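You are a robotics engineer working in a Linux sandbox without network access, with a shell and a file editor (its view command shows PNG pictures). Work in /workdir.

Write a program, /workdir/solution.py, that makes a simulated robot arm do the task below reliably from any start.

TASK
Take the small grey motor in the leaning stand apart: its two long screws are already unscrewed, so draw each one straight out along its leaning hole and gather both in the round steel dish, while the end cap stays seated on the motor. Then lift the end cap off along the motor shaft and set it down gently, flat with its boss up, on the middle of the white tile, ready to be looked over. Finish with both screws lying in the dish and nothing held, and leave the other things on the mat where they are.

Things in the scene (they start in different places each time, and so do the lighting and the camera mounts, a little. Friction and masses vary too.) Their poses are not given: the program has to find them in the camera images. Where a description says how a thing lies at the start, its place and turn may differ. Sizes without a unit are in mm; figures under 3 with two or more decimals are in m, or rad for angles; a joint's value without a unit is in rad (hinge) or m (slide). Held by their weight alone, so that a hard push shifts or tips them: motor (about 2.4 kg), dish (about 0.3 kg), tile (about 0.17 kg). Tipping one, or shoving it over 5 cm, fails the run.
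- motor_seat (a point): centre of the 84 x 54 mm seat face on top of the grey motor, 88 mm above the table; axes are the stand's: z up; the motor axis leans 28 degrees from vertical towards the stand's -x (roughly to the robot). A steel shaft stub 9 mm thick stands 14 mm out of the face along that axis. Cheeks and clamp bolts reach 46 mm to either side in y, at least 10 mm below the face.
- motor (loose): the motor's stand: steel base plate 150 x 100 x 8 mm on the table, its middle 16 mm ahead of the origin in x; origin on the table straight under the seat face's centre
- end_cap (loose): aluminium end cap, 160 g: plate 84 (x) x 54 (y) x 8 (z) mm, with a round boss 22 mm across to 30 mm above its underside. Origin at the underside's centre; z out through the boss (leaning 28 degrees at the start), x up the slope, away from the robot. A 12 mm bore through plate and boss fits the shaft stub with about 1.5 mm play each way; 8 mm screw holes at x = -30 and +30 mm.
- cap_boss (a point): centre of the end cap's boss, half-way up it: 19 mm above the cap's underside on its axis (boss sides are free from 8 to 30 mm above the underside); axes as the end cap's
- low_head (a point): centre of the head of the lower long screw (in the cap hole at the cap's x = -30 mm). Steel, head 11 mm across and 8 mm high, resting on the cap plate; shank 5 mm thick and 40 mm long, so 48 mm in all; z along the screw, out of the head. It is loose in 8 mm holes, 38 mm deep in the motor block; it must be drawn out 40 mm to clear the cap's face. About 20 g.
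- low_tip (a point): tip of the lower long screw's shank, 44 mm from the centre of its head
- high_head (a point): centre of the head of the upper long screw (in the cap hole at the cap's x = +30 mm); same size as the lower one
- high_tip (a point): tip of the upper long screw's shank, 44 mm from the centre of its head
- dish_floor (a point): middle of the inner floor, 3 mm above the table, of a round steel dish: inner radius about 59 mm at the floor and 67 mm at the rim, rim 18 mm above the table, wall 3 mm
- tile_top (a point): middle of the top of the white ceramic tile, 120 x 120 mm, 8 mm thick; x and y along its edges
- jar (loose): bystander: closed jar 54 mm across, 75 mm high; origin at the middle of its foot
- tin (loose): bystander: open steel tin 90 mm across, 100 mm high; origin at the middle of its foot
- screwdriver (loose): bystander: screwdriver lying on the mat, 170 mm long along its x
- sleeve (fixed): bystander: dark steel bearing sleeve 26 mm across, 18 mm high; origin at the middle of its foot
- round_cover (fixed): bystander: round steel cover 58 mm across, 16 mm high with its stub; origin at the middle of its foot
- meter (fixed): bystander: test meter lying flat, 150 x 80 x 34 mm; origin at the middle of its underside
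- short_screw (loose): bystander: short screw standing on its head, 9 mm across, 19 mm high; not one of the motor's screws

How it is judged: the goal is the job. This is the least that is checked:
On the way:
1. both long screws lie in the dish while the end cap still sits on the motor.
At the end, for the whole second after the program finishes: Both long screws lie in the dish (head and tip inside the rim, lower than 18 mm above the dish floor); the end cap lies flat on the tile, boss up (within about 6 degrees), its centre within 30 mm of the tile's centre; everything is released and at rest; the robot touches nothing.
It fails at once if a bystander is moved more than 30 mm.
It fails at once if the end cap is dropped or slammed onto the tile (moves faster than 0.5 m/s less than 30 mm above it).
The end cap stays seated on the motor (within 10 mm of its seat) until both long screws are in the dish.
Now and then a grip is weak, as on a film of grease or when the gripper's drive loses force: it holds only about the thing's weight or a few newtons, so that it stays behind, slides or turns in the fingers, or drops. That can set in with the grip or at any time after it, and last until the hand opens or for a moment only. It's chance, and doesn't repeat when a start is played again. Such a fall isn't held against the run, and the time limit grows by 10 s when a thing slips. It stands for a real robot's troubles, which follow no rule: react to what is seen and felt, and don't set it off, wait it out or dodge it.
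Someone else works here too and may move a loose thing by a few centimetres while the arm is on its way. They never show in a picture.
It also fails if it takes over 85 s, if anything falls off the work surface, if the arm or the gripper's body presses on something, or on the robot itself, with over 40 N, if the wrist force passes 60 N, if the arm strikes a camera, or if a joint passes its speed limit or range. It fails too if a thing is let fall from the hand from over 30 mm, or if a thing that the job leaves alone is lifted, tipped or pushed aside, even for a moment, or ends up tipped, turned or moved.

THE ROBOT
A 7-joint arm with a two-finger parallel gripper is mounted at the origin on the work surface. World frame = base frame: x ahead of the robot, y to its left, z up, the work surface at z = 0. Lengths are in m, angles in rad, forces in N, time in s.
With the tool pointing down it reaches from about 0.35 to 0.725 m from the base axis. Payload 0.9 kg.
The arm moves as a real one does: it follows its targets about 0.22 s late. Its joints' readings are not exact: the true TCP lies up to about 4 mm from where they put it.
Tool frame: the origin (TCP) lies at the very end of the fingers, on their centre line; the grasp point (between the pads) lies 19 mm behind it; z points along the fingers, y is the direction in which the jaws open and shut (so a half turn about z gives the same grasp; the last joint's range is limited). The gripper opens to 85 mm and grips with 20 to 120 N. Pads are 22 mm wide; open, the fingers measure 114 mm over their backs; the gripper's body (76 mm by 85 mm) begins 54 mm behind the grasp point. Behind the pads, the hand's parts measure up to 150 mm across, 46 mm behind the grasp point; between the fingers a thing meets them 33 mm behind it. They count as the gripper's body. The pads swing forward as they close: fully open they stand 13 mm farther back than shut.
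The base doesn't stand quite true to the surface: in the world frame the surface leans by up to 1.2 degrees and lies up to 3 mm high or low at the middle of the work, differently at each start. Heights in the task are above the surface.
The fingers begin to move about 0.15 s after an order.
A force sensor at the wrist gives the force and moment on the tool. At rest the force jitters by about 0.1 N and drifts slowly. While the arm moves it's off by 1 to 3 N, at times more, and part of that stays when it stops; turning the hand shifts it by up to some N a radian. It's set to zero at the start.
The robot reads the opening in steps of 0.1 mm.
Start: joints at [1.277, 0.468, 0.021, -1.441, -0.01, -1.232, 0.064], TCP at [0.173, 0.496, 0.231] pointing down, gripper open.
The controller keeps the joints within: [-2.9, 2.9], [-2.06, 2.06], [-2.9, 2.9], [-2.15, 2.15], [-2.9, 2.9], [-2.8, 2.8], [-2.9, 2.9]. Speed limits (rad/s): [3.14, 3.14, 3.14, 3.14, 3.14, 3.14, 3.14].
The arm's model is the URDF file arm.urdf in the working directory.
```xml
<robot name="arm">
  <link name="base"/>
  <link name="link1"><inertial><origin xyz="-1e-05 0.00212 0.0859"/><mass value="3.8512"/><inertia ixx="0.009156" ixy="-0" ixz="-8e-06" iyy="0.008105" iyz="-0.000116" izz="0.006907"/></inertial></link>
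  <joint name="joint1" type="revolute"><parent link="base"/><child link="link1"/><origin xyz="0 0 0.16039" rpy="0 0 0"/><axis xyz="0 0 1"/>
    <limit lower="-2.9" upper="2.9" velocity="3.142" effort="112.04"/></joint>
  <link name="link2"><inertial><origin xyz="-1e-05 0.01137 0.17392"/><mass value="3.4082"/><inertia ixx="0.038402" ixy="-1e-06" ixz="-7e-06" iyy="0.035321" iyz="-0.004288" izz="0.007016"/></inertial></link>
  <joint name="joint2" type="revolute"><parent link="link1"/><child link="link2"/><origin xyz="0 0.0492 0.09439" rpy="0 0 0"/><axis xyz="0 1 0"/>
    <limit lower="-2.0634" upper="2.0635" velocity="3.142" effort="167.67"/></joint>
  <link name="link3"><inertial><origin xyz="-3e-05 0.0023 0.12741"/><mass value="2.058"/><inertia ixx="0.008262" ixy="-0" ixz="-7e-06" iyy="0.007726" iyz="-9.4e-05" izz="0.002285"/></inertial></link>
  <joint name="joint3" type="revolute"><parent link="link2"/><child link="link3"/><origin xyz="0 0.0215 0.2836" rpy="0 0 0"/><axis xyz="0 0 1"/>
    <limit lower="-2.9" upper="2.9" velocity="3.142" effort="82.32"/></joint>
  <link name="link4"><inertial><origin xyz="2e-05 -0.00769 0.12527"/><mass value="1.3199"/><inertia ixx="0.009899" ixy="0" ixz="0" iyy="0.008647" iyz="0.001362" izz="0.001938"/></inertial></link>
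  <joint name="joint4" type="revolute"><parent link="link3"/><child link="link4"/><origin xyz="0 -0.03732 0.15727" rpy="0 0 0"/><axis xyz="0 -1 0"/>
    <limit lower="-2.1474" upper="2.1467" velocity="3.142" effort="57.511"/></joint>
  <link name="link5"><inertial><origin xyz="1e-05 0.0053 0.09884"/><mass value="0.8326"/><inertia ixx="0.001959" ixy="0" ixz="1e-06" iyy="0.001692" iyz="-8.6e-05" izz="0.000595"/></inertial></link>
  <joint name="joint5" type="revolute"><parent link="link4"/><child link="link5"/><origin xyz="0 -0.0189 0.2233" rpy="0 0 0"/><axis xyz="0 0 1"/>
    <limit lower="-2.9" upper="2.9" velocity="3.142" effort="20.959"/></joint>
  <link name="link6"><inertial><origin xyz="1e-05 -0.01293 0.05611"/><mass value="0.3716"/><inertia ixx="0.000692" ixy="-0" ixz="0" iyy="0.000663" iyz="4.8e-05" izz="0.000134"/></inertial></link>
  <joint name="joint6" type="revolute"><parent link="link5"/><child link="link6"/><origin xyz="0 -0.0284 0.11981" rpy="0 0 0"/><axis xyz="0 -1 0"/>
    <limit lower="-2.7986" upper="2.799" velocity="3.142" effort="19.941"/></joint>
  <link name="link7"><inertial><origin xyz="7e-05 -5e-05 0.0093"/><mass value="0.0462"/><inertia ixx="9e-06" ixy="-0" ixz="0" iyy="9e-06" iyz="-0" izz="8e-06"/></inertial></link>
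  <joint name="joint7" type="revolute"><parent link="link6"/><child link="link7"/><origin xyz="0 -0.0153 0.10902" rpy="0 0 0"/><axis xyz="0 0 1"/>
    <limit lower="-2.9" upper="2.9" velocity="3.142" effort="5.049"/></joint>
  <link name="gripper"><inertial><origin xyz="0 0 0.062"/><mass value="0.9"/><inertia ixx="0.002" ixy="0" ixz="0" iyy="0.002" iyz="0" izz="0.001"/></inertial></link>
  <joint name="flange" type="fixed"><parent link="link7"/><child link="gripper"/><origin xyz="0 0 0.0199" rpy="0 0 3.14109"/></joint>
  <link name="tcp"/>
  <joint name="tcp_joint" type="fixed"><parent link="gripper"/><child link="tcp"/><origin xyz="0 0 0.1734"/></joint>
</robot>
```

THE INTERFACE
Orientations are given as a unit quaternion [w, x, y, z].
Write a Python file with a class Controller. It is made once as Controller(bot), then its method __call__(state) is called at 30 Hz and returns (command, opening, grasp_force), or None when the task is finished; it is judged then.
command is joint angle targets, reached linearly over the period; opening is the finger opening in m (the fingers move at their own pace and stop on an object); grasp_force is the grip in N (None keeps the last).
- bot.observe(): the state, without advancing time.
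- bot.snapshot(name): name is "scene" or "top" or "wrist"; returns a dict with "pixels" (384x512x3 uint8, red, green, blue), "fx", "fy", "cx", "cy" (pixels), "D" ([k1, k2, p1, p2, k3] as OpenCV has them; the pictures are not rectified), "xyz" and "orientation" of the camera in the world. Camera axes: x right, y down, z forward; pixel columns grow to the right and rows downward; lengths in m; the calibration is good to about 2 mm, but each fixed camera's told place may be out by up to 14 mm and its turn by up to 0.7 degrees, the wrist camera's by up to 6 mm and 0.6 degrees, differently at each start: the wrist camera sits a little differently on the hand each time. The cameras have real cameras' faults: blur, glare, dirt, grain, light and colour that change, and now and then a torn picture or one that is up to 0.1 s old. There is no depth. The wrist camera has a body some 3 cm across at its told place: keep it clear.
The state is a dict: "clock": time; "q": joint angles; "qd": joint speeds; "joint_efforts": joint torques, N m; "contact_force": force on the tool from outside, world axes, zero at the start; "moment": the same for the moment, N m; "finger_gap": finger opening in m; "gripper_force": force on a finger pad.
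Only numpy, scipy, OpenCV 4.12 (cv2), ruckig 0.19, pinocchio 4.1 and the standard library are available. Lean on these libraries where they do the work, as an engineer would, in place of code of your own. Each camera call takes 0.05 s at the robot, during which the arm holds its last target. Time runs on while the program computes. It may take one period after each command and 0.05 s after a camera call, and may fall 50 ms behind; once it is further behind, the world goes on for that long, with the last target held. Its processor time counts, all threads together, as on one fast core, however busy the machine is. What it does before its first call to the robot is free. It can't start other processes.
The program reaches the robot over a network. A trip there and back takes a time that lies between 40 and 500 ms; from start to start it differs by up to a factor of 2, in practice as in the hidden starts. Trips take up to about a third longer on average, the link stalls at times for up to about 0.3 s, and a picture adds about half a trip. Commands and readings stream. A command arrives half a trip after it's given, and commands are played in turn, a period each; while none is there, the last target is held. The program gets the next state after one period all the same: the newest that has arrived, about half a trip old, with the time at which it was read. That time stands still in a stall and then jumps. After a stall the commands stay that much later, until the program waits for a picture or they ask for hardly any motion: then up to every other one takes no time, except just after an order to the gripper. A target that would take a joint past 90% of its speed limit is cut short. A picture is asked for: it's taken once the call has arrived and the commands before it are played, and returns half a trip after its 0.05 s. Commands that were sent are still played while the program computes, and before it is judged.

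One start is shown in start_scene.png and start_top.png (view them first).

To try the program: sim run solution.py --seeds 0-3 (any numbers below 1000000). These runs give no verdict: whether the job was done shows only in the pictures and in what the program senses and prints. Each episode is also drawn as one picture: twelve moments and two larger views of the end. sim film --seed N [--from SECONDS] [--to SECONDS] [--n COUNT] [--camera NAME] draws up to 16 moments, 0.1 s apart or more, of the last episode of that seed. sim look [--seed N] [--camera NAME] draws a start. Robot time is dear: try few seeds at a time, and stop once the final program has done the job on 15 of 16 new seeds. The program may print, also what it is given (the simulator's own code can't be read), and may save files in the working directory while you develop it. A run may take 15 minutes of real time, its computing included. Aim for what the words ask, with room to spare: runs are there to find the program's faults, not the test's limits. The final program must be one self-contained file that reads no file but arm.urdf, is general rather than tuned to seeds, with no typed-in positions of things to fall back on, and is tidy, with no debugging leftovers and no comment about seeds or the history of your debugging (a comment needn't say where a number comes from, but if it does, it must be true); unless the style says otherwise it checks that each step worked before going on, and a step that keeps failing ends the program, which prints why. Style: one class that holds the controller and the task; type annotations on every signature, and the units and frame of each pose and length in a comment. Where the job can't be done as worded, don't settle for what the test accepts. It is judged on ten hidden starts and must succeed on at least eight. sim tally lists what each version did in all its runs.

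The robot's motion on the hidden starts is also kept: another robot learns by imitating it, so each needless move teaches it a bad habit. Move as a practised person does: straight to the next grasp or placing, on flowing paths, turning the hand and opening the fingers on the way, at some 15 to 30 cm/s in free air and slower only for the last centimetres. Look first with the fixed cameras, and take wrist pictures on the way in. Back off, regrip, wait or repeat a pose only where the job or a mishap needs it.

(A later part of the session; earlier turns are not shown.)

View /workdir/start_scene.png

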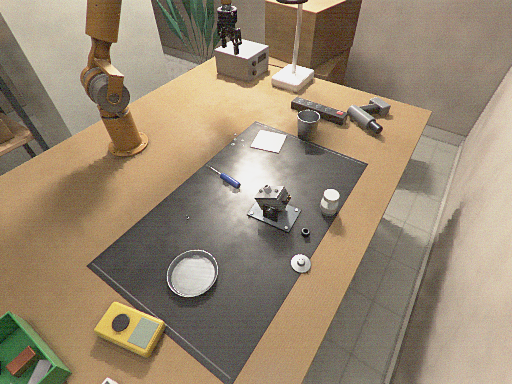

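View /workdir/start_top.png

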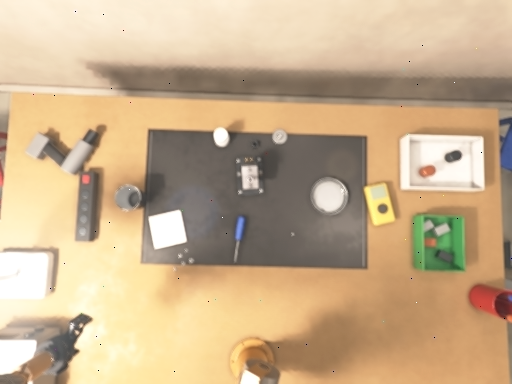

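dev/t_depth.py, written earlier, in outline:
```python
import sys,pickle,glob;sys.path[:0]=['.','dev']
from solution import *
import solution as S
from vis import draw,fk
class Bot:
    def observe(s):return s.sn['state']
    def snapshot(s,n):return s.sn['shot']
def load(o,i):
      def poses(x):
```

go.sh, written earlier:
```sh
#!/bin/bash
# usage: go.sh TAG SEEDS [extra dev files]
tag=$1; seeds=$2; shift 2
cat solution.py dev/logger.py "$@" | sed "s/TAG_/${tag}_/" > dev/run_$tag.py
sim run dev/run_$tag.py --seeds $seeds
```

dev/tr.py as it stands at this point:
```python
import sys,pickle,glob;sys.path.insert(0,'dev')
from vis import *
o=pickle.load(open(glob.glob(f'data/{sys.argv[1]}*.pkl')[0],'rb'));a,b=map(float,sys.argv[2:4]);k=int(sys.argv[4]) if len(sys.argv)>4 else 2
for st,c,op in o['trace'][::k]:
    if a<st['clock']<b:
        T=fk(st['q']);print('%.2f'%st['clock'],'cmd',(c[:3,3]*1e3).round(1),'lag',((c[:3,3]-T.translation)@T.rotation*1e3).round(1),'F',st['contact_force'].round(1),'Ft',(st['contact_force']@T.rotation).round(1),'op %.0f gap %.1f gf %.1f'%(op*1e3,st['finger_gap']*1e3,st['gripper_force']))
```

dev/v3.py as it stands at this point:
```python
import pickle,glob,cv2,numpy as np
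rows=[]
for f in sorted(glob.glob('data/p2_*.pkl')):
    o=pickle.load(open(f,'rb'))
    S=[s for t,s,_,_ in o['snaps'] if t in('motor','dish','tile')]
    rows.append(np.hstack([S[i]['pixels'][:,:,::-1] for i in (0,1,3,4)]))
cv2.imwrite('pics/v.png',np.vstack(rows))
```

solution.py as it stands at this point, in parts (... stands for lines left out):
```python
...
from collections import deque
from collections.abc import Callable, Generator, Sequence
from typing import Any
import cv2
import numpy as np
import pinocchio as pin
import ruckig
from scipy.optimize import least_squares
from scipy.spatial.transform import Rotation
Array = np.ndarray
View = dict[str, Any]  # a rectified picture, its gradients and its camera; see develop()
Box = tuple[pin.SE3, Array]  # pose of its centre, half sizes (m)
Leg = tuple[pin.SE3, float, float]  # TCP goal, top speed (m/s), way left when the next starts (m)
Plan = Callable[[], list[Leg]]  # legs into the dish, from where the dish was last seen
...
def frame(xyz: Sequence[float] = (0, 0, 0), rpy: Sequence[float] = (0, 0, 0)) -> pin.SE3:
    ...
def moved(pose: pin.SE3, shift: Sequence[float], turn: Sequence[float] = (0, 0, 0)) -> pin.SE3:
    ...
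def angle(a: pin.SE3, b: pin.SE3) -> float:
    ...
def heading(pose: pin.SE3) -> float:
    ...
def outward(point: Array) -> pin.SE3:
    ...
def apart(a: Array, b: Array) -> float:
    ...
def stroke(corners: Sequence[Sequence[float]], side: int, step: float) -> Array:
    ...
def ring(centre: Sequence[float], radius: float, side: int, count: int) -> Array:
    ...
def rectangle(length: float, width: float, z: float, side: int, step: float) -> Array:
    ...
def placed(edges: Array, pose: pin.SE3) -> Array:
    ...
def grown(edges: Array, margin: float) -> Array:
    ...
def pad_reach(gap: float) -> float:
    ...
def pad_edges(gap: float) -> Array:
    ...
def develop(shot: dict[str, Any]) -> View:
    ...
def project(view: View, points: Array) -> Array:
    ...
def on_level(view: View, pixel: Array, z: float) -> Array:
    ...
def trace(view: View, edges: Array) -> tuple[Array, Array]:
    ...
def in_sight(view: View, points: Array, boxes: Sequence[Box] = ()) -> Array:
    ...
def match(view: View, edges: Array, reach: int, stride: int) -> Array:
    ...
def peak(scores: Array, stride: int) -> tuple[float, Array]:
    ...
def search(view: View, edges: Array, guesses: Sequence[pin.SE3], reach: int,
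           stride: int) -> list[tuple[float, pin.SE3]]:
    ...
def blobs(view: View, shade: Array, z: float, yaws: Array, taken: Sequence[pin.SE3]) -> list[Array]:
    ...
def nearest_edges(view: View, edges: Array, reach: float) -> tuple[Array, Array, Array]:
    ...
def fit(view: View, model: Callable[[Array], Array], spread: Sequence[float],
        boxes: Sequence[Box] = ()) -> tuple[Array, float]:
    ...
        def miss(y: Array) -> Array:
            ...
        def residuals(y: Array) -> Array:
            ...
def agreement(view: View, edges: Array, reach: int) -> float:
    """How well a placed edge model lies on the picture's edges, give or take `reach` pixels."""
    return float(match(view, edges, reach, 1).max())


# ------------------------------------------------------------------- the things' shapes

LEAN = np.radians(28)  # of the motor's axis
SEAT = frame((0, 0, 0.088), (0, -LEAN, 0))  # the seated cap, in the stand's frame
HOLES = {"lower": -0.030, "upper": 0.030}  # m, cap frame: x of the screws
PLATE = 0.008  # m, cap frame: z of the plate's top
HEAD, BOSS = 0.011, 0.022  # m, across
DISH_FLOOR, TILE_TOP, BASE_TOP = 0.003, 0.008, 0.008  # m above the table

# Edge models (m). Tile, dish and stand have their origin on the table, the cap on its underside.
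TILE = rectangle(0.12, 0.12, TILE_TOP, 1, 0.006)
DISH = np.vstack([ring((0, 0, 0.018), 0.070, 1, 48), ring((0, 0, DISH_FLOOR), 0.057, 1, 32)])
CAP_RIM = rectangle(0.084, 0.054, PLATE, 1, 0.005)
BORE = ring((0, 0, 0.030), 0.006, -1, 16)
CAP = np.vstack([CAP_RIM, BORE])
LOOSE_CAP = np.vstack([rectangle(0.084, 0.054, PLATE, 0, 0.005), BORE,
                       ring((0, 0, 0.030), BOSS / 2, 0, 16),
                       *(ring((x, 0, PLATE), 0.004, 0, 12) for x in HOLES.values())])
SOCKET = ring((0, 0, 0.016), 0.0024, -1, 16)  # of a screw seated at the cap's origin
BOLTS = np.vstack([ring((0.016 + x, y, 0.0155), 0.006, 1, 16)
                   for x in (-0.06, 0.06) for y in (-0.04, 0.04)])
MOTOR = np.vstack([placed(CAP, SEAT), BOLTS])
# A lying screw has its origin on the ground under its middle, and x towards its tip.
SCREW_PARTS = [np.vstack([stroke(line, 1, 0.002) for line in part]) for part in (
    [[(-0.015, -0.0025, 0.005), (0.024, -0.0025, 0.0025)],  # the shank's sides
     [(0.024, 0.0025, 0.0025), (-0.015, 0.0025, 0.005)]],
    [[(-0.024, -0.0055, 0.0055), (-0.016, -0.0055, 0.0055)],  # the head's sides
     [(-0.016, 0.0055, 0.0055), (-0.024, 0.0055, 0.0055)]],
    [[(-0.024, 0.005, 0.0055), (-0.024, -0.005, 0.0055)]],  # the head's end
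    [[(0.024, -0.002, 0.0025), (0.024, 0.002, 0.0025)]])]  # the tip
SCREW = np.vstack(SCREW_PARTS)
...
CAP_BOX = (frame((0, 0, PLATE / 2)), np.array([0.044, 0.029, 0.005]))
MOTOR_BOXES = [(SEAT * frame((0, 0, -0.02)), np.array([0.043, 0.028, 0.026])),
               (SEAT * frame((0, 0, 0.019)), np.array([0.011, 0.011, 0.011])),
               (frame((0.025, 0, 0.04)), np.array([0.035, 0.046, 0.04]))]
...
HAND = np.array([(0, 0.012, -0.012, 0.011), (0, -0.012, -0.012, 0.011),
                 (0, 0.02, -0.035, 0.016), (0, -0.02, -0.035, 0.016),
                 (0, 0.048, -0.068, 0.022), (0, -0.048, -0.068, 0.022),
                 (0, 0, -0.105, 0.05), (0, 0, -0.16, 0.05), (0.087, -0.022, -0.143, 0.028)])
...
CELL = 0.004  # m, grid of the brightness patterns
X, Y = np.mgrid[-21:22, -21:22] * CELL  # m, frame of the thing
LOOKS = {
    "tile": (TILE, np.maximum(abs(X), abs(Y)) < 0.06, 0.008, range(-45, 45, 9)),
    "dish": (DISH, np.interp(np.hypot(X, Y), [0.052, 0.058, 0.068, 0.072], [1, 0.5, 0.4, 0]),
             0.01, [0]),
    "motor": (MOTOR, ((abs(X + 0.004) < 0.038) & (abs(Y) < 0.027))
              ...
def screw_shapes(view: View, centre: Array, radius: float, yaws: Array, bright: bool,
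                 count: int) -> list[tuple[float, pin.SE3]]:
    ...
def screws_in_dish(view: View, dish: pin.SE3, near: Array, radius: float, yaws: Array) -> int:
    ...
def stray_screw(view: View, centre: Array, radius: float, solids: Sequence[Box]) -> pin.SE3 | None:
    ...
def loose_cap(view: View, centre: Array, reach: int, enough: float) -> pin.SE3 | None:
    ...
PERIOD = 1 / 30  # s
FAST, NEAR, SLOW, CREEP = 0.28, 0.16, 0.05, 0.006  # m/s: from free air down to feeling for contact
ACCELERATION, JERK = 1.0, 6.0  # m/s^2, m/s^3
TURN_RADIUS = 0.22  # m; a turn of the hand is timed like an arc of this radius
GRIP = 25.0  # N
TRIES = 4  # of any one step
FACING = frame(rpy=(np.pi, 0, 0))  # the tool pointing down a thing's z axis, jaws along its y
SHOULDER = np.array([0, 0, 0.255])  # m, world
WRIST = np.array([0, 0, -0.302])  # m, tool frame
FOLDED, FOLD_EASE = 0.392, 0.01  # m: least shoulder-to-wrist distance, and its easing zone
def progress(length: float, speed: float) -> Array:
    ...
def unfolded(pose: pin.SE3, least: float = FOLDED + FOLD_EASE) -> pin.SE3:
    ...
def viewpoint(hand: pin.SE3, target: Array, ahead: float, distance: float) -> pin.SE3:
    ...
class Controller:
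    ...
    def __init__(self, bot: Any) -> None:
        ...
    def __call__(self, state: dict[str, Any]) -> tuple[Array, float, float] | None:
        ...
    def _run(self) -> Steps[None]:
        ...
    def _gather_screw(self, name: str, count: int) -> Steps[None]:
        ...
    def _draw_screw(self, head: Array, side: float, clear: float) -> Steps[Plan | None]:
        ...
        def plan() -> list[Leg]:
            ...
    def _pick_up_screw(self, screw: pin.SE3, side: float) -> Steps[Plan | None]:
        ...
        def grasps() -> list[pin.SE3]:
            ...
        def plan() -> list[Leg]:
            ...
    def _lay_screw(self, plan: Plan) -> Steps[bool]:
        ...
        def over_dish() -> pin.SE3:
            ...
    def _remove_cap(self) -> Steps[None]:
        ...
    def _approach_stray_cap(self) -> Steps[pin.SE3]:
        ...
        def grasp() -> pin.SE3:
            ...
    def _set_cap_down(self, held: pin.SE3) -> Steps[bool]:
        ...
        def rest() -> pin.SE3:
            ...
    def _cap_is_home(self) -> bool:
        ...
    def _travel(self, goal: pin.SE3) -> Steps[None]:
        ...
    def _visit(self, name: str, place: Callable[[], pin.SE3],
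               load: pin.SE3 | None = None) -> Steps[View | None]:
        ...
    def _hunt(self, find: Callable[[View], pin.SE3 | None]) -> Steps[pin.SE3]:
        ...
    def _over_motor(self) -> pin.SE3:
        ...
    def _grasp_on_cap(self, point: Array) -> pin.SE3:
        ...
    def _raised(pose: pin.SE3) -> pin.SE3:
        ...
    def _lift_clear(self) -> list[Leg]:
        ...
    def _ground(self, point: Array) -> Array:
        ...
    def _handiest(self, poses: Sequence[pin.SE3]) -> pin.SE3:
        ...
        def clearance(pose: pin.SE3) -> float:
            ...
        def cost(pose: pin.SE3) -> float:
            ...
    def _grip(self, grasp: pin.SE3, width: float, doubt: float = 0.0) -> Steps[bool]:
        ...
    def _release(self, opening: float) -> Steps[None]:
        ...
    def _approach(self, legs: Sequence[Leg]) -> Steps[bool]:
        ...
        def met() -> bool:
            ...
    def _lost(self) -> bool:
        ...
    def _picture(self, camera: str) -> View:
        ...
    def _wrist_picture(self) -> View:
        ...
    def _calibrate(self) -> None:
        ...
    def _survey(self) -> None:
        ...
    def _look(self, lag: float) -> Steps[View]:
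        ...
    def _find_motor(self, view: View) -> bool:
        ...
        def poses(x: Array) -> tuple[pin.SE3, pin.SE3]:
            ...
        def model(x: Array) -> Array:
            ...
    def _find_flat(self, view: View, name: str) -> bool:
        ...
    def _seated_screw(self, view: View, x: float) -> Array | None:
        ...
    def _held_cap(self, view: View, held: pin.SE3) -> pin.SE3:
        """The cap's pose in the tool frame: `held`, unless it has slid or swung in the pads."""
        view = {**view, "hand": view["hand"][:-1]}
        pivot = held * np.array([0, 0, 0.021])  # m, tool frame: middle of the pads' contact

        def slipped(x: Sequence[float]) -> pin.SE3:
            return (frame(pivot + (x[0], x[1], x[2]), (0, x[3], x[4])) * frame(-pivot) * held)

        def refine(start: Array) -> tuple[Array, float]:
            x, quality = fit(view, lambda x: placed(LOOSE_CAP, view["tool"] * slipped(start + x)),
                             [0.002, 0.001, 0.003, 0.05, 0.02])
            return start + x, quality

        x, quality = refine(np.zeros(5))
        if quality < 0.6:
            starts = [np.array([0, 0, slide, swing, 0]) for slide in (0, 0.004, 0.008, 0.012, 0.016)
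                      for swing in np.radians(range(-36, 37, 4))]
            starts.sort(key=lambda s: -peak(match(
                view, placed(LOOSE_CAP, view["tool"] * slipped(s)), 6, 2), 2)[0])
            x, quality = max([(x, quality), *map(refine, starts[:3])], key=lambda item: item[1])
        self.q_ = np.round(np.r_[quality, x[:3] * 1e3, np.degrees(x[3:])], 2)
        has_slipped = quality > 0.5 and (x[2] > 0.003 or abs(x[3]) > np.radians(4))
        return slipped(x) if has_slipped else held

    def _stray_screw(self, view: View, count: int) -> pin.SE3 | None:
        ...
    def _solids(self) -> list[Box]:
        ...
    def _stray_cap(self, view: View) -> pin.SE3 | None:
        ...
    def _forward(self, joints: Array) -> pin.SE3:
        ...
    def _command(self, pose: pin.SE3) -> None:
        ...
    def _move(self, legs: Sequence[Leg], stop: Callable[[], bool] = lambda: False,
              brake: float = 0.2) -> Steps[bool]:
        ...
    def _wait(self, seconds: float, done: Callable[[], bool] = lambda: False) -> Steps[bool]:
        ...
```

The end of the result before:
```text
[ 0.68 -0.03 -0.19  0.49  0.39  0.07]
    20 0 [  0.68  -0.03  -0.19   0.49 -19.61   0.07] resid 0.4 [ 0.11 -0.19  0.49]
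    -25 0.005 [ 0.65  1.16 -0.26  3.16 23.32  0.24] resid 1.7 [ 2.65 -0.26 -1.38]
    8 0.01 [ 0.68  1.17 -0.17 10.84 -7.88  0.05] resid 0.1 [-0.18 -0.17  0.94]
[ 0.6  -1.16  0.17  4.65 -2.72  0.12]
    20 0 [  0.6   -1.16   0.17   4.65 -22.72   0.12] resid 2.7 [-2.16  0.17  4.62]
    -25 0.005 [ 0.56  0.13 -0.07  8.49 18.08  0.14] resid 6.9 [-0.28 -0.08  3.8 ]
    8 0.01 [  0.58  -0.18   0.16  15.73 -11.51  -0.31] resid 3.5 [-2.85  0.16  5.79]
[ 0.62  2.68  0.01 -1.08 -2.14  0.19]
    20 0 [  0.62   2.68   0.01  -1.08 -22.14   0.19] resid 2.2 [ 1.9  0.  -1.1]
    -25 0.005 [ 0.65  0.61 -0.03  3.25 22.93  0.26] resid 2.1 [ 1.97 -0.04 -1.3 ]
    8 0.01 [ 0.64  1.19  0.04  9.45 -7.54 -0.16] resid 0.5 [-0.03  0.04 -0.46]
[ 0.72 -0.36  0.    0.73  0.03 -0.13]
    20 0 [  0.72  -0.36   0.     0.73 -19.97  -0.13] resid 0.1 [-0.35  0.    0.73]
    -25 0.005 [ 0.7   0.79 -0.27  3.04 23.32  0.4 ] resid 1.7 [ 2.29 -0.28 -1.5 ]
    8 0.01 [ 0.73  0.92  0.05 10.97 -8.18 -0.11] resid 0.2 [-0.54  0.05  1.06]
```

```bash
cd /workdir; cat > dev/t_held3.py <<'E'
import sys,time;sys.path[:0]=['.','dev']
from t_depth import *
D=[]
for f in sorted(glob.glob('data/b_*.pkl')+glob.glob('data/a_*.pkl')):
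    o=pickle.load(open(f,'rb'))
    c,v=load(o,9);c._find_motor(v);held=c._grasp_on_cap(np.array([0,0,.012])).actInv(c.cap)
    c,v=load(o,10);v['hand'].append(0);D.append((c,v,held,load(o,11)[1] if len(o['snaps'])>11 else None))
for rh,rb,zb,far in [(.004,.011,.03,0),(.0045,.011,.03,0),(.0045,.0105,.029,0),(.0045,.0105,.029,1),(.0042,.0102,.03,1),(.0042,.0102,.03,0)]:
    S.LOOSE_CAP=np.vstack([rectangle(0.084, 0.054, PLATE, 0, 0.005), BORE,ring((0, 0, zb),rb, 0, 16),*(ring((x, 0, PLATE),rh, 0, 12) for x in HOLES.values())]+[stroke([(.042,-.025,0),(.042,.025,0)],0,.005)]*far)
    print(rh,rb,far);Q=[]
    for c,v,held,v2 in D:
        c._held_cap(v,held);Q.append(c.q_[[0,3,4]])
        if v2:loose_cap(v2,c.things['tile']*np.array([0,0,.008]),30,.4);print('%.2f'%v2['dbg'],end=' ')
    print();print(np.array(Q).T)
E
python dev/t_held3.py
```

```text
0.004 0.011 0
0.67 0.73 0.75 0.70 
[[ 0.6   0.7   0.68  0.6   0.62  0.72]
 [ 1.44  3.16  0.49  4.65 -1.08  0.73]
 [-1.5  -0.27  0.39 -2.72 -2.14  0.03]]
0.0045 0.011 0
0.69 0.74 0.77 0.72 
[[ 0.58  0.71  0.76  0.61  0.66  0.76]
 [ 0.4   3.15  0.58  0.59 -0.08  0.89]
 [-0.62 -0.28  0.38  0.41  0.25  0.04]]
0.0045 0.0105 0
0.67 0.78 0.80 0.75 
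[[ 0.6   0.73  0.8   0.59  0.71  0.81]
 [ 0.48  3.01  0.65  3.7  -0.07  0.83]
 [-0.66 -0.21  0.36 -1.99  0.31  0.12]]
0.0045 0.0105 1
0.60 0.69 0.74 0.71 
[[ 0.69  0.76  0.78  0.63  0.72  0.83]
 [ 0.84  3.06  0.34  0.33 -0.34  0.45]
 [-0.71 -0.24  0.47  0.42  0.36  0.21]]
0.0042 0.0102 1
0.66 0.59 0.78 0.68 
[[ 0.7   0.79  0.74  0.65  0.71  0.75]
 [ 0.92  3.77  0.61  0.5  -0.11  0.72]
 [-0.91 -0.85  0.01  0.28  0.01 -0.46]]
0.0042 0.0102 0
0.74 0.72 0.85 0.77 
[[ 0.63  0.76  0.75  0.65  0.65  0.76]
 [ 0.68  3.75  1.13  3.76  0.28  1.11]
 [-0.91 -0.84 -0.17 -1.94 -0.11 -0.47]]
```

```bash
cd /workdir; python - <<'E'
s=open('solution.py').read()
def sub(a,b):
    global s
    assert a in s,a
    s=s.replace(a,b)
sub('''                       ring((0, 0, 0.030), BOSS / 2, 0, 16),
                       *(ring((x, 0, PLATE), 0.004, 0, 12) for x in HOLES.values())])''','''                       ring((0, 0, 0.029), 0.0105, 0, 16),
                       *(ring((x, 0, PLATE), 0.0045, 0, 12) for x in HOLES.values())])
HELD_CAP = np.vstack([LOOSE_CAP, stroke([(0.042, -0.025, 0), (0.042, 0.025, 0)], 0, 0.005)])''')
sub('placed(LOOSE_CAP, view["tool"] * slipped(start + x))','placed(HELD_CAP, view["tool"] * slipped(start + x))')
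sub('placed(LOOSE_CAP, view["tool"] * slipped(s))','placed(HELD_CAP, view["tool"] * slipped(s))')
sub('(x[2] > 0.003 or abs(x[3]) > np.radians(4))','(x[2] > 0.004 or abs(x[3]) > np.radians(3))')
open('solution.py','w').write(s)
E
cat > dev/inject.py <<'E'

_Log=Controller
class Controller(_Log):
    """Opens the fingers for a moment, PLAN[i] s after the i-th grip (None: leave alone)."""
    grips=0;tgrip=None;open_until=-1;n=0
    def _grip(s,grasp,width,doubt=0.):
        s.say('grip',(grasp.translation*1e3).round(),np.degrees(pin.rpy.matrixToRpy((grasp*FACING).rotation)).round())
        r=yield from super()._grip(grasp,width,doubt)
        s.say(' ->',r,s.state['finger_gap'])
        if r:
            d=PLAN[s.grips] if s.grips<len(PLAN) else None;s.grips+=1
            s.tgrip=None if d is None else s.n+round(d*30)
        return r
    def _hunt(s,f):
        s.say('hunt',s.lost_at.round(3));r=yield from super()._hunt(f);s.say('found',r.translation.round(3));return r
    def __call__(s,state):
        r=super().__call__(state);s.n+=1
        if r is None:return r
        if s.tgrip==s.n:s.open_until=s.n+8;s.gap0=s.held_gap;s.say('INJECT')
        if s.n<s.open_until and r[1]==0:return r[0],s.gap0+.006,r[2]
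        return r
E
echo "PLAN=[0.1,1.0,None,1.45,None,0.1,0.85]" > dev/plan.py; dev/go.sh i 14 dev/inject.py dev/plan.py
echo "PLAN=[0.45,None,0.75,None,0.45,1.5]" > dev/plan.py; dev/go.sh i 15 dev/inject.py dev/plan.py
```

```text
seed 14: ran (62.13 s, 4.12 s of it while the program computed)
  peaks (forces smoothed over 0.04 s; joint_speed as a share of its limit): {'wrist_N': 26.77, 'joint_speed': 0.37}
  printed:
    4.1 motor True 0.9 [622.3 -15.9  87.3] [-0.1 -0.6 14.6]
    socket [0.98 0.99 0.07] [-30.3  -0.4   0. ]
    4.1 grip [592. -24.  82.] [ -0. -29.  15.]
    6.0  -> True 0.008652
    6.0 INJECT
    The grip has slipped.
    7.9 motor True 0.94 [622.3 -16.1  87.3] [-0.2 -0.9 14.6]
    socket [0.98 0.99 0.11] [-30.   -0.3   0. ]
    7.9 grip [592. -24.  81.] [ -0. -29.  15.]
    9.7  -> True 0.009167
    10.6 INJECT
    The grip has slipped.
    11.5 hunt [ 0.551 -0.191  0.132]
    13.2 found [ 0.474 -0.135 -0.001]
    15.8 grip [ 492. -131.    1.] [-0. -0. 15.]
    19.6  -> True 0.009064
    22.2 dish True 0.71 [ 607.8 -279.9   -1.2]
    release check False [[(0.4, 61), (0.39, 40), (0.38, 28), (0.36, 65)], [(0.46, 48), (0.41, 32)]]
    24.1 hunt [ 0.608 -0.28  -0.001]
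    25.9 dish True 0.74 [ 608.6 -279.7   -1. ]
    25.9 found [ 0.609 -0.28  -0.001]
    28.4 motor True 0.92 [622.2 -15.7  87.4] [-0.4 -1.  14.6]
    socket [0.99 1.   0.28] [30.1 -0.2  0. ]
    28.4 grip [643. -11. 111.] [ -0. -29.  14.]
    30.3  -> True 0.008549
    31.7 INJECT
    The grip has slipped.
    32.6 hunt [ 0.554 -0.235  0.122]
    34.3 dish True 0.72 [ 609.1 -280.1   -1.1]
    34.3 found [ 0.495 -0.251 -0.001]
    37.6 grip [ 503. -235.    1.] [-0. -0. 62.]
    40.9  -> True 0.009064
    43.8 dish True 0.75 [ 607.9 -279.6   -1.1]
    release check False [[(0.45, 40), (0.34, 40), (0.32, 63)], [(0.38, 52), (0.34, 42)]]
    45.9 hunt [ 0.608 -0.28  -0.001]
    47.7 dish True 0.83 [ 608.7 -279.8   -1.3]
    47.7 found [ 0.609 -0.28  -0.001]
    50.2 motor True 0.95 [622.1 -15.7  87.4] [-0.4 -1.  14.6]
    50.2 grip [616. -17.  98.] [ -0. -29.  14.]
    52.0  -> True 0.020394
    52.0 INJECT
    54.5 tile True 1.0 [632.2 304.   -4.3]
    tile touch 3.2583942786072946 [ 0.63  0.58 -0.18 11.72 -3.64  0.35]
    final 0.6188060548522587 [ 4.45975302 -1.60128259 16.46114293] 8.544299191850776
    58.7 hunt [0.632 0.304 0.004]
    60.5 found [0.634 0.303 0.006]
    Done: both screws lie in the dish and the cap lies on the tile.
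    file 0.5187_0.0213
seed 14 drawn, picture: /workdir/pics/film_20_14.png
1 run
seed 15: ran (19.67 s, 3.57 s of it while the program computed)
  peaks (forces smoothed over 0.04 s; joint_speed as a share of its limit): {'wrist_N': 4.63, 'joint_speed': 0.3}
  printed:
    3.7 motor True 0.95 [600.8  -9.3  84. ] [  0.7   0.1 -22.7]
    socket [0.97 0.99 0.09] [-30.   -0.2   0. ]
    3.7 grip [572.   3.  79.] [  1. -28. -23.]
    5.5  -> True 0.008652
    6.0 INJECT
    The grip has slipped.
    7.0 hunt [ 0.518 -0.042  0.139]
    8.6 dish True 0.69 [ 517.6 -208.2  -11.2]
    10.5 dish True 0.72 [ 517.4 -206.5  -10.7]
    15.0 dish True 0.81 [ 517.9 -205.7  -10.4]
    Stopped: what fell is not to be seen lying where it can be gripped.
    file 0.5076_-0.0110
seed 15 drawn, picture: /workdir/pics/film_21_15.png
1 run
```

```bash
cd /workdir; cat > dev/showall.py <<'E'
import sys,pickle,glob,cv2,numpy as np
o=pickle.load(open(glob.glob(f'data/{sys.argv[1]}*.pkl')[0],'rb'));rows=[]
a,b=(map(float,sys.argv[2:4]) if len(sys.argv)>2 else (2,99))
for i,s in enumerate(o['snaps']):
    if a<s['state']['clock']<b:
        im=s['shot']['pixels'][:,:,::-1].copy();cv2.putText(im,'%d: %.1f'%(i,s['state']['clock']),(5,20),0,.7,(0,255,255),2);rows.append(im)
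rows+=[rows[0]*0]*(-len(rows)%4)
cv2.imwrite(sys.argv[4] if len(sys.argv)>4 else 'pics/v.png',np.vstack([np.hstack(rows[i:i+4]) for i in range(0,len(rows),4)]))
E
python dev/showall.py i_0.5187 12 99; python dev/showall.py i_0.5076 2 99 pics/v2.png;  python dev/tr.py i_0.5187 16.8 24.3 4
```

View /workdir/pics/v.png

View /workdir/pics/v2.png

```text
16.82 cmd [ 491.9 -130.9   13.8] lag [-1.1  1.  51.5] F [-1.   0.1  0.9] Ft [-0.9 -0.3 -0.9] op 22 gap 22.0 gf 0.0
16.94 cmd [ 491.9 -130.9    7.8] lag [-0.2  0.7 40.2] F [ 0.6 -0.4  0.6] Ft [ 0.5  0.6 -0.6] op 22 gap 22.0 gf 0.0
17.08 cmd [ 491.9 -130.9    6.8] lag [ 0.3  0.4 25.7] F [-0.4  0.  -0.3] Ft [-0.4 -0.1  0.3] op 22 gap 22.0 gf 0.0
17.21 cmd [ 491.9 -130.9    6. ] lag [ 0.1  0.2 17.8] F [-0.3 -0.  -0.6] Ft [-0.3 -0.   0.6] op 22 gap 22.0 gf 0.0
17.35 cmd [ 491.9 -130.9    5.2] lag [-0.1 -0.  11. ] F [-0.2  0.3  0.1] Ft [-0.1 -0.4 -0.1] op 22 gap 22.0 gf 0.0
17.48 cmd [ 491.9 -130.9    4.4] lag [0.  0.  5.8] F [-0.  -0.1 -0.3] Ft [-0.   0.1  0.3] op 22 gap 22.0 gf 0.0
17.62 cmd [ 491.9 -130.9    3.6] lag [0.  0.  3.9] F [-0.2  0.  -0.5] Ft [-0.2 -0.1  0.5] op 22 gap 22.0 gf 0.0
17.74 cmd [ 491.9 -130.9    2.8] lag [-0.1 -0.1  3.6] F [-0.2  0.6 -0.2] Ft [-0.1 -0.6  0.2] op 22 gap 22.0 gf 0.0
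17.88 cmd [ 491.9 -130.9    2. ] lag [-0.1 -0.   3.4] F [-0.6  0.2 -0.2] Ft [-0.6 -0.4  0.2] op 22 gap 22.0 gf 0.0
18.01 cmd [ 491.9 -130.9    1.2] lag [-0.1 -0.   3.4] F [-0.1  0.   0. ] Ft [-0.1 -0.1 -0. ] op 22 gap 22.0 gf 0.0
18.15 cmd [ 491.9 -130.9    0.4] lag [-0.  -0.   3.3] F [ 0.2  0.1 -0.2] Ft [ 0.2 -0.1  0.2] op 22 gap 22.0 gf 0.0
18.28 cmd [ 491.9 -130.9   -0.4] lag [-0.  -0.   3.3] F [-0.3  0.  -0.1] Ft [-0.3 -0.1  0.1] op 22 gap 22.0 gf 0.0
18.41 cmd [ 491.9 -130.9   -1.2] lag [-0.  -0.   3.3] F [ 0.  -0.3 -0.3] Ft [-0.   0.3  0.3] op 22 gap 22.0 gf 0.0
18.55 cmd [ 491.9 -130.9   -2. ] lag [-0.  -0.   3.2] F [ 0.1  0.2 -0.3] Ft [ 0.2 -0.2  0.3] op 22 gap 22.0 gf 0.0
18.68 cmd [ 491.9 -130.9   -2.7] lag [-0.  -0.1  3.3] F [-0.5  0.9  5.8] Ft [-0.2 -1.  -5.8] op 22 gap 22.0 gf 2.9
18.82 cmd [ 491.9 -130.9   -2. ] lag [-0.  -0.1  2.5] F [-2.4  1.8 11.2] Ft [ -1.9  -2.3 -11.2] op 22 gap 22.0 gf 5.7
18.95 cmd [ 491.9 -130.9    1.8] lag [-0.  -0.1 -1.4] F [-3.9  2.7 17.8] Ft [ -3.1  -3.6 -17.8] op 22 gap 22.0 gf 8.9
19.07 cmd [ 491.9 -130.9    2.6] lag [-0.  -0.1 -2.2] F [-5.4  3.8 24. ] Ft [ -4.3  -5.  -24. ] op 0 gap 22.0 gf 12.1
19.22 cmd [ 491.9 -130.9    2.6] lag [-0.  -0.1 -2.2] F [-6.1  4.1 25.7] Ft [ -4.8  -5.6 -25.7] op 0 gap 22.0 gf 12.9
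19.35 cmd [ 491.9 -130.9    2.6] lag [-0.  -0.1 -2.2] F [-5.6  3.6 25.1] Ft [ -4.4  -4.9 -25.1] op 0 gap 22.0 gf 12.6
19.48 cmd [ 491.9 -130.9    2.6] lag [-0.  -0.2 -2.1] F [-0.8 -2.8 13.3] Ft [ -1.5   2.5 -13.3] op 0 gap 21.5 gf 6.6
19.61 cmd [ 491.9 -130.9    2.9] lag [ 0.1 -1.1 -2.1] F [ 2.6 -3.3  8.7] Ft [ 1.6  3.8 -8.7] op 0 gap 9.1 gf 26.4
19.75 cmd [ 491.9 -130.9   10.4] lag [ 0.1 -1.1 -9.6] F [ 2.5 -3.6  8.7] Ft [ 1.5  4.2 -8.7] op 0 gap 9.1 gf 26.5
19.88 cmd [ 491.9 -130.9   29.6] lag [  0.1  -1.  -28.8] F [ 2.6 -3.6  8.7] Ft [ 1.5  4.2 -8.7] op 0 gap 9.1 gf 26.5
20.02 cmd [ 491.9 -130.9   50.9] lag [  0.1  -0.9 -50. ] F [ 1.9 -3.1  4.1] Ft [ 1.1  3.5 -4.1] op 0 gap 9.1 gf 24.7
20.14 cmd [ 491.9 -130.9   72.6] lag [  2.    0.3 -69.1] F [-0.4  0.7 -0.5] Ft [-0.2 -0.8  0.5] op 0 gap 9.0 gf 24.3
20.27 cmd [ 491.9 -130.9   96.6] lag [  2.6   0.7 -80.7] F [ 0.8 -0.4 -1.6] Ft [0.7 0.6 1.6] op 0 gap 9.0 gf 24.3
20.31 cmd [ 491.9 -130.9  126.5] lag [   2.     0.4 -104.5] F [ 0.8  1.  -1.9] Ft [ 1.1 -0.8  1.9] op 0 gap 9.0 gf 24.3
20.55 cmd [ 492.1 -131.1  152.7] lag [  1.    0.2 -92.8] F [ 1.5 -0.6 -1.5] Ft [1.3 1.  1.5] op 0 gap 9.0 gf 24.4
20.66 cmd [ 497.1 -136.7  162.7] lag [  4.    6.8 -86.1] F [1.5 0.1 0.8] Ft [ 1.4  0.3 -0.8] op 0 gap 9.0 gf 24.4
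20.82 cmd [ 513.  -154.3  159.7] lag [ 15.1  28.4 -64.1] F [-0.9  0.7 -1.1] Ft [-0.6 -0.9  1.1] op 0 gap 9.0 gf 24.3
20.95 cmd [ 536.5 -180.5  153.8] lag [ 30.7  59.7 -33.1] F [ 0.9  0.6 -1.8] Ft [ 1.  -0.3  1.8] op 0 gap 9.0 gf 24.3
21.08 cmd [ 561.  -207.7  147.7] lag [46.1 91.7 -2.3] F [ 0.2  0.5 -0. ] Ft [ 0.3 -0.5  0. ] op 0 gap 9.0 gf 24.4
21.22 cmd [ 585.2 -234.6  141.6] lag [ 59.8 117.9  17.5] F [-1.7  1.6 -0.2] Ft [-1.3 -2.   0.2] op 0 gap 9.0 gf 24.4
21.34 cmd [ 603.6 -255.1  137. ] lag [ 71.2 121.   25.9] F [-1.7  0.1 -0.2] Ft [-1.7 -0.4  0.2] op 0 gap 9.0 gf 24.4
21.48 cmd [ 611.  -263.3  135.2] lag [70.5 95.2 23.4] F [-1.   0.5  0. ] Ft [-1.  -0.6 -0. ] op 0 gap 9.0 gf 24.4
21.61 cmd [ 611.7 -264.1  135. ] lag [57.9 64.  18.1] F [ 1.1  1.8 -2. ] Ft [ 1.  -1.9  2. ] op 0 gap 9.0 gf 24.4
21.75 cmd [ 611.7 -264.1  135. ] lag [35.9 33.2 11.8] F [1.2 2.4 0.6] Ft [ 0.7 -2.6 -0.6] op 0 gap 9.0 gf 24.4
21.87 cmd [ 611.7 -264.1  135. ] lag [18.  16.3  7. ] F [ 1.3 -0.4 -1.5] Ft [1.3 0.1 1.6] op 0 gap 9.0 gf 24.4
22.28 cmd [ 611.9 -264.2  134. ] lag [0.7 1.7 2.4] F [-0.3 -0.1 -0.2] Ft [-0.2  0.1  0.2] op 0 gap 9.0 gf 24.3
22.40 cmd [ 614.2 -265.1  123.5] lag [ 2.9  1.1 12.3] F [0.1 0.3 0. ] Ft [-0.  -0.3 -0. ] op 0 gap 9.0 gf 24.3
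22.53 cmd [ 618.4 -267.   103.6] lag [ 7.4  1.  31.6] F [ 0.3  0.4 -0.1] Ft [ 0.2 -0.4  0.1] op 0 gap 9.0 gf 24.3
22.68 cmd [ 622.8 -268.9   83. ] lag [11.5  0.8 48.1] F [0.4 0.5 0.7] Ft [ 0.2 -0.6 -0.7] op 0 gap 9.0 gf 24.3
22.81 cmd [ 627.2 -270.8   62.3] lag [12.3  0.  57.3] F [ 0.4 -0.2 -0.3] Ft [0.4 0.1 0.3] op 0 gap 9.0 gf 24.4
22.94 cmd [ 631.2 -272.5   43.6] lag [12.3 -0.  57.1] F [ 0.6  0.6 -0.4] Ft [ 0.3 -0.7  0.4] op 0 gap 9.0 gf 24.4
23.08 cmd [ 632.8 -273.2   32.8] lag [10.3  0.3 45.3] F [-0.7  1.4 -0.8] Ft [-1.1 -1.1  0.8] op 0 gap 9.0 gf 24.3
23.20 cmd [ 632.8 -273.2   26.1] lag [ 7.3  0.2 34.5] F [-1.   1.2 -1.2] Ft [-1.4 -0.8  1.2] op 0 gap 9.0 gf 24.3
23.34 cmd [ 632.8 -273.2   19.6] lag [ 2.9  0.1 23.9] F [-0.4 -0.7 -0.4] Ft [-0.1  0.8  0.4] op 0 gap 9.0 gf 24.3
23.48 cmd [ 632.8 -273.2   16.1] lag [ 0.9 -0.  16.7] F [-0.7  0.3  0.1] Ft [-0.8  0.  -0.1] op 0 gap 9.0 gf 24.4
23.61 cmd [ 632.8 -273.2   16.1] lag [-0.8 -0.1 10.7] F [ 0.7 -0.  -0.8] Ft [ 0.6 -0.2  0.8] op 26 gap 9.0 gf 24.4
23.75 cmd [ 632.8 -273.2   16.1] lag [-1.7 -0.1  4.9] F [ 0.6  0.3 -0.4] Ft [ 0.5 -0.4  0.4] op 26 gap 9.0 gf 24.4
23.88 cmd [ 632.8 -273.2   16.1] lag [-0.7 -0.   1.5] F [-0.  -0.   0.6] Ft [-0.   0.1 -0.6] op 60 gap 13.7 gf 0.0
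24.27 cmd [ 632.8 -273.2   20.4] lag [-0.2 -0.  -4.1] F [ 0.   0.3 -0.1] Ft [-0.1 -0.2  0.1] op 60 gap 26.0 gf 0.0
```

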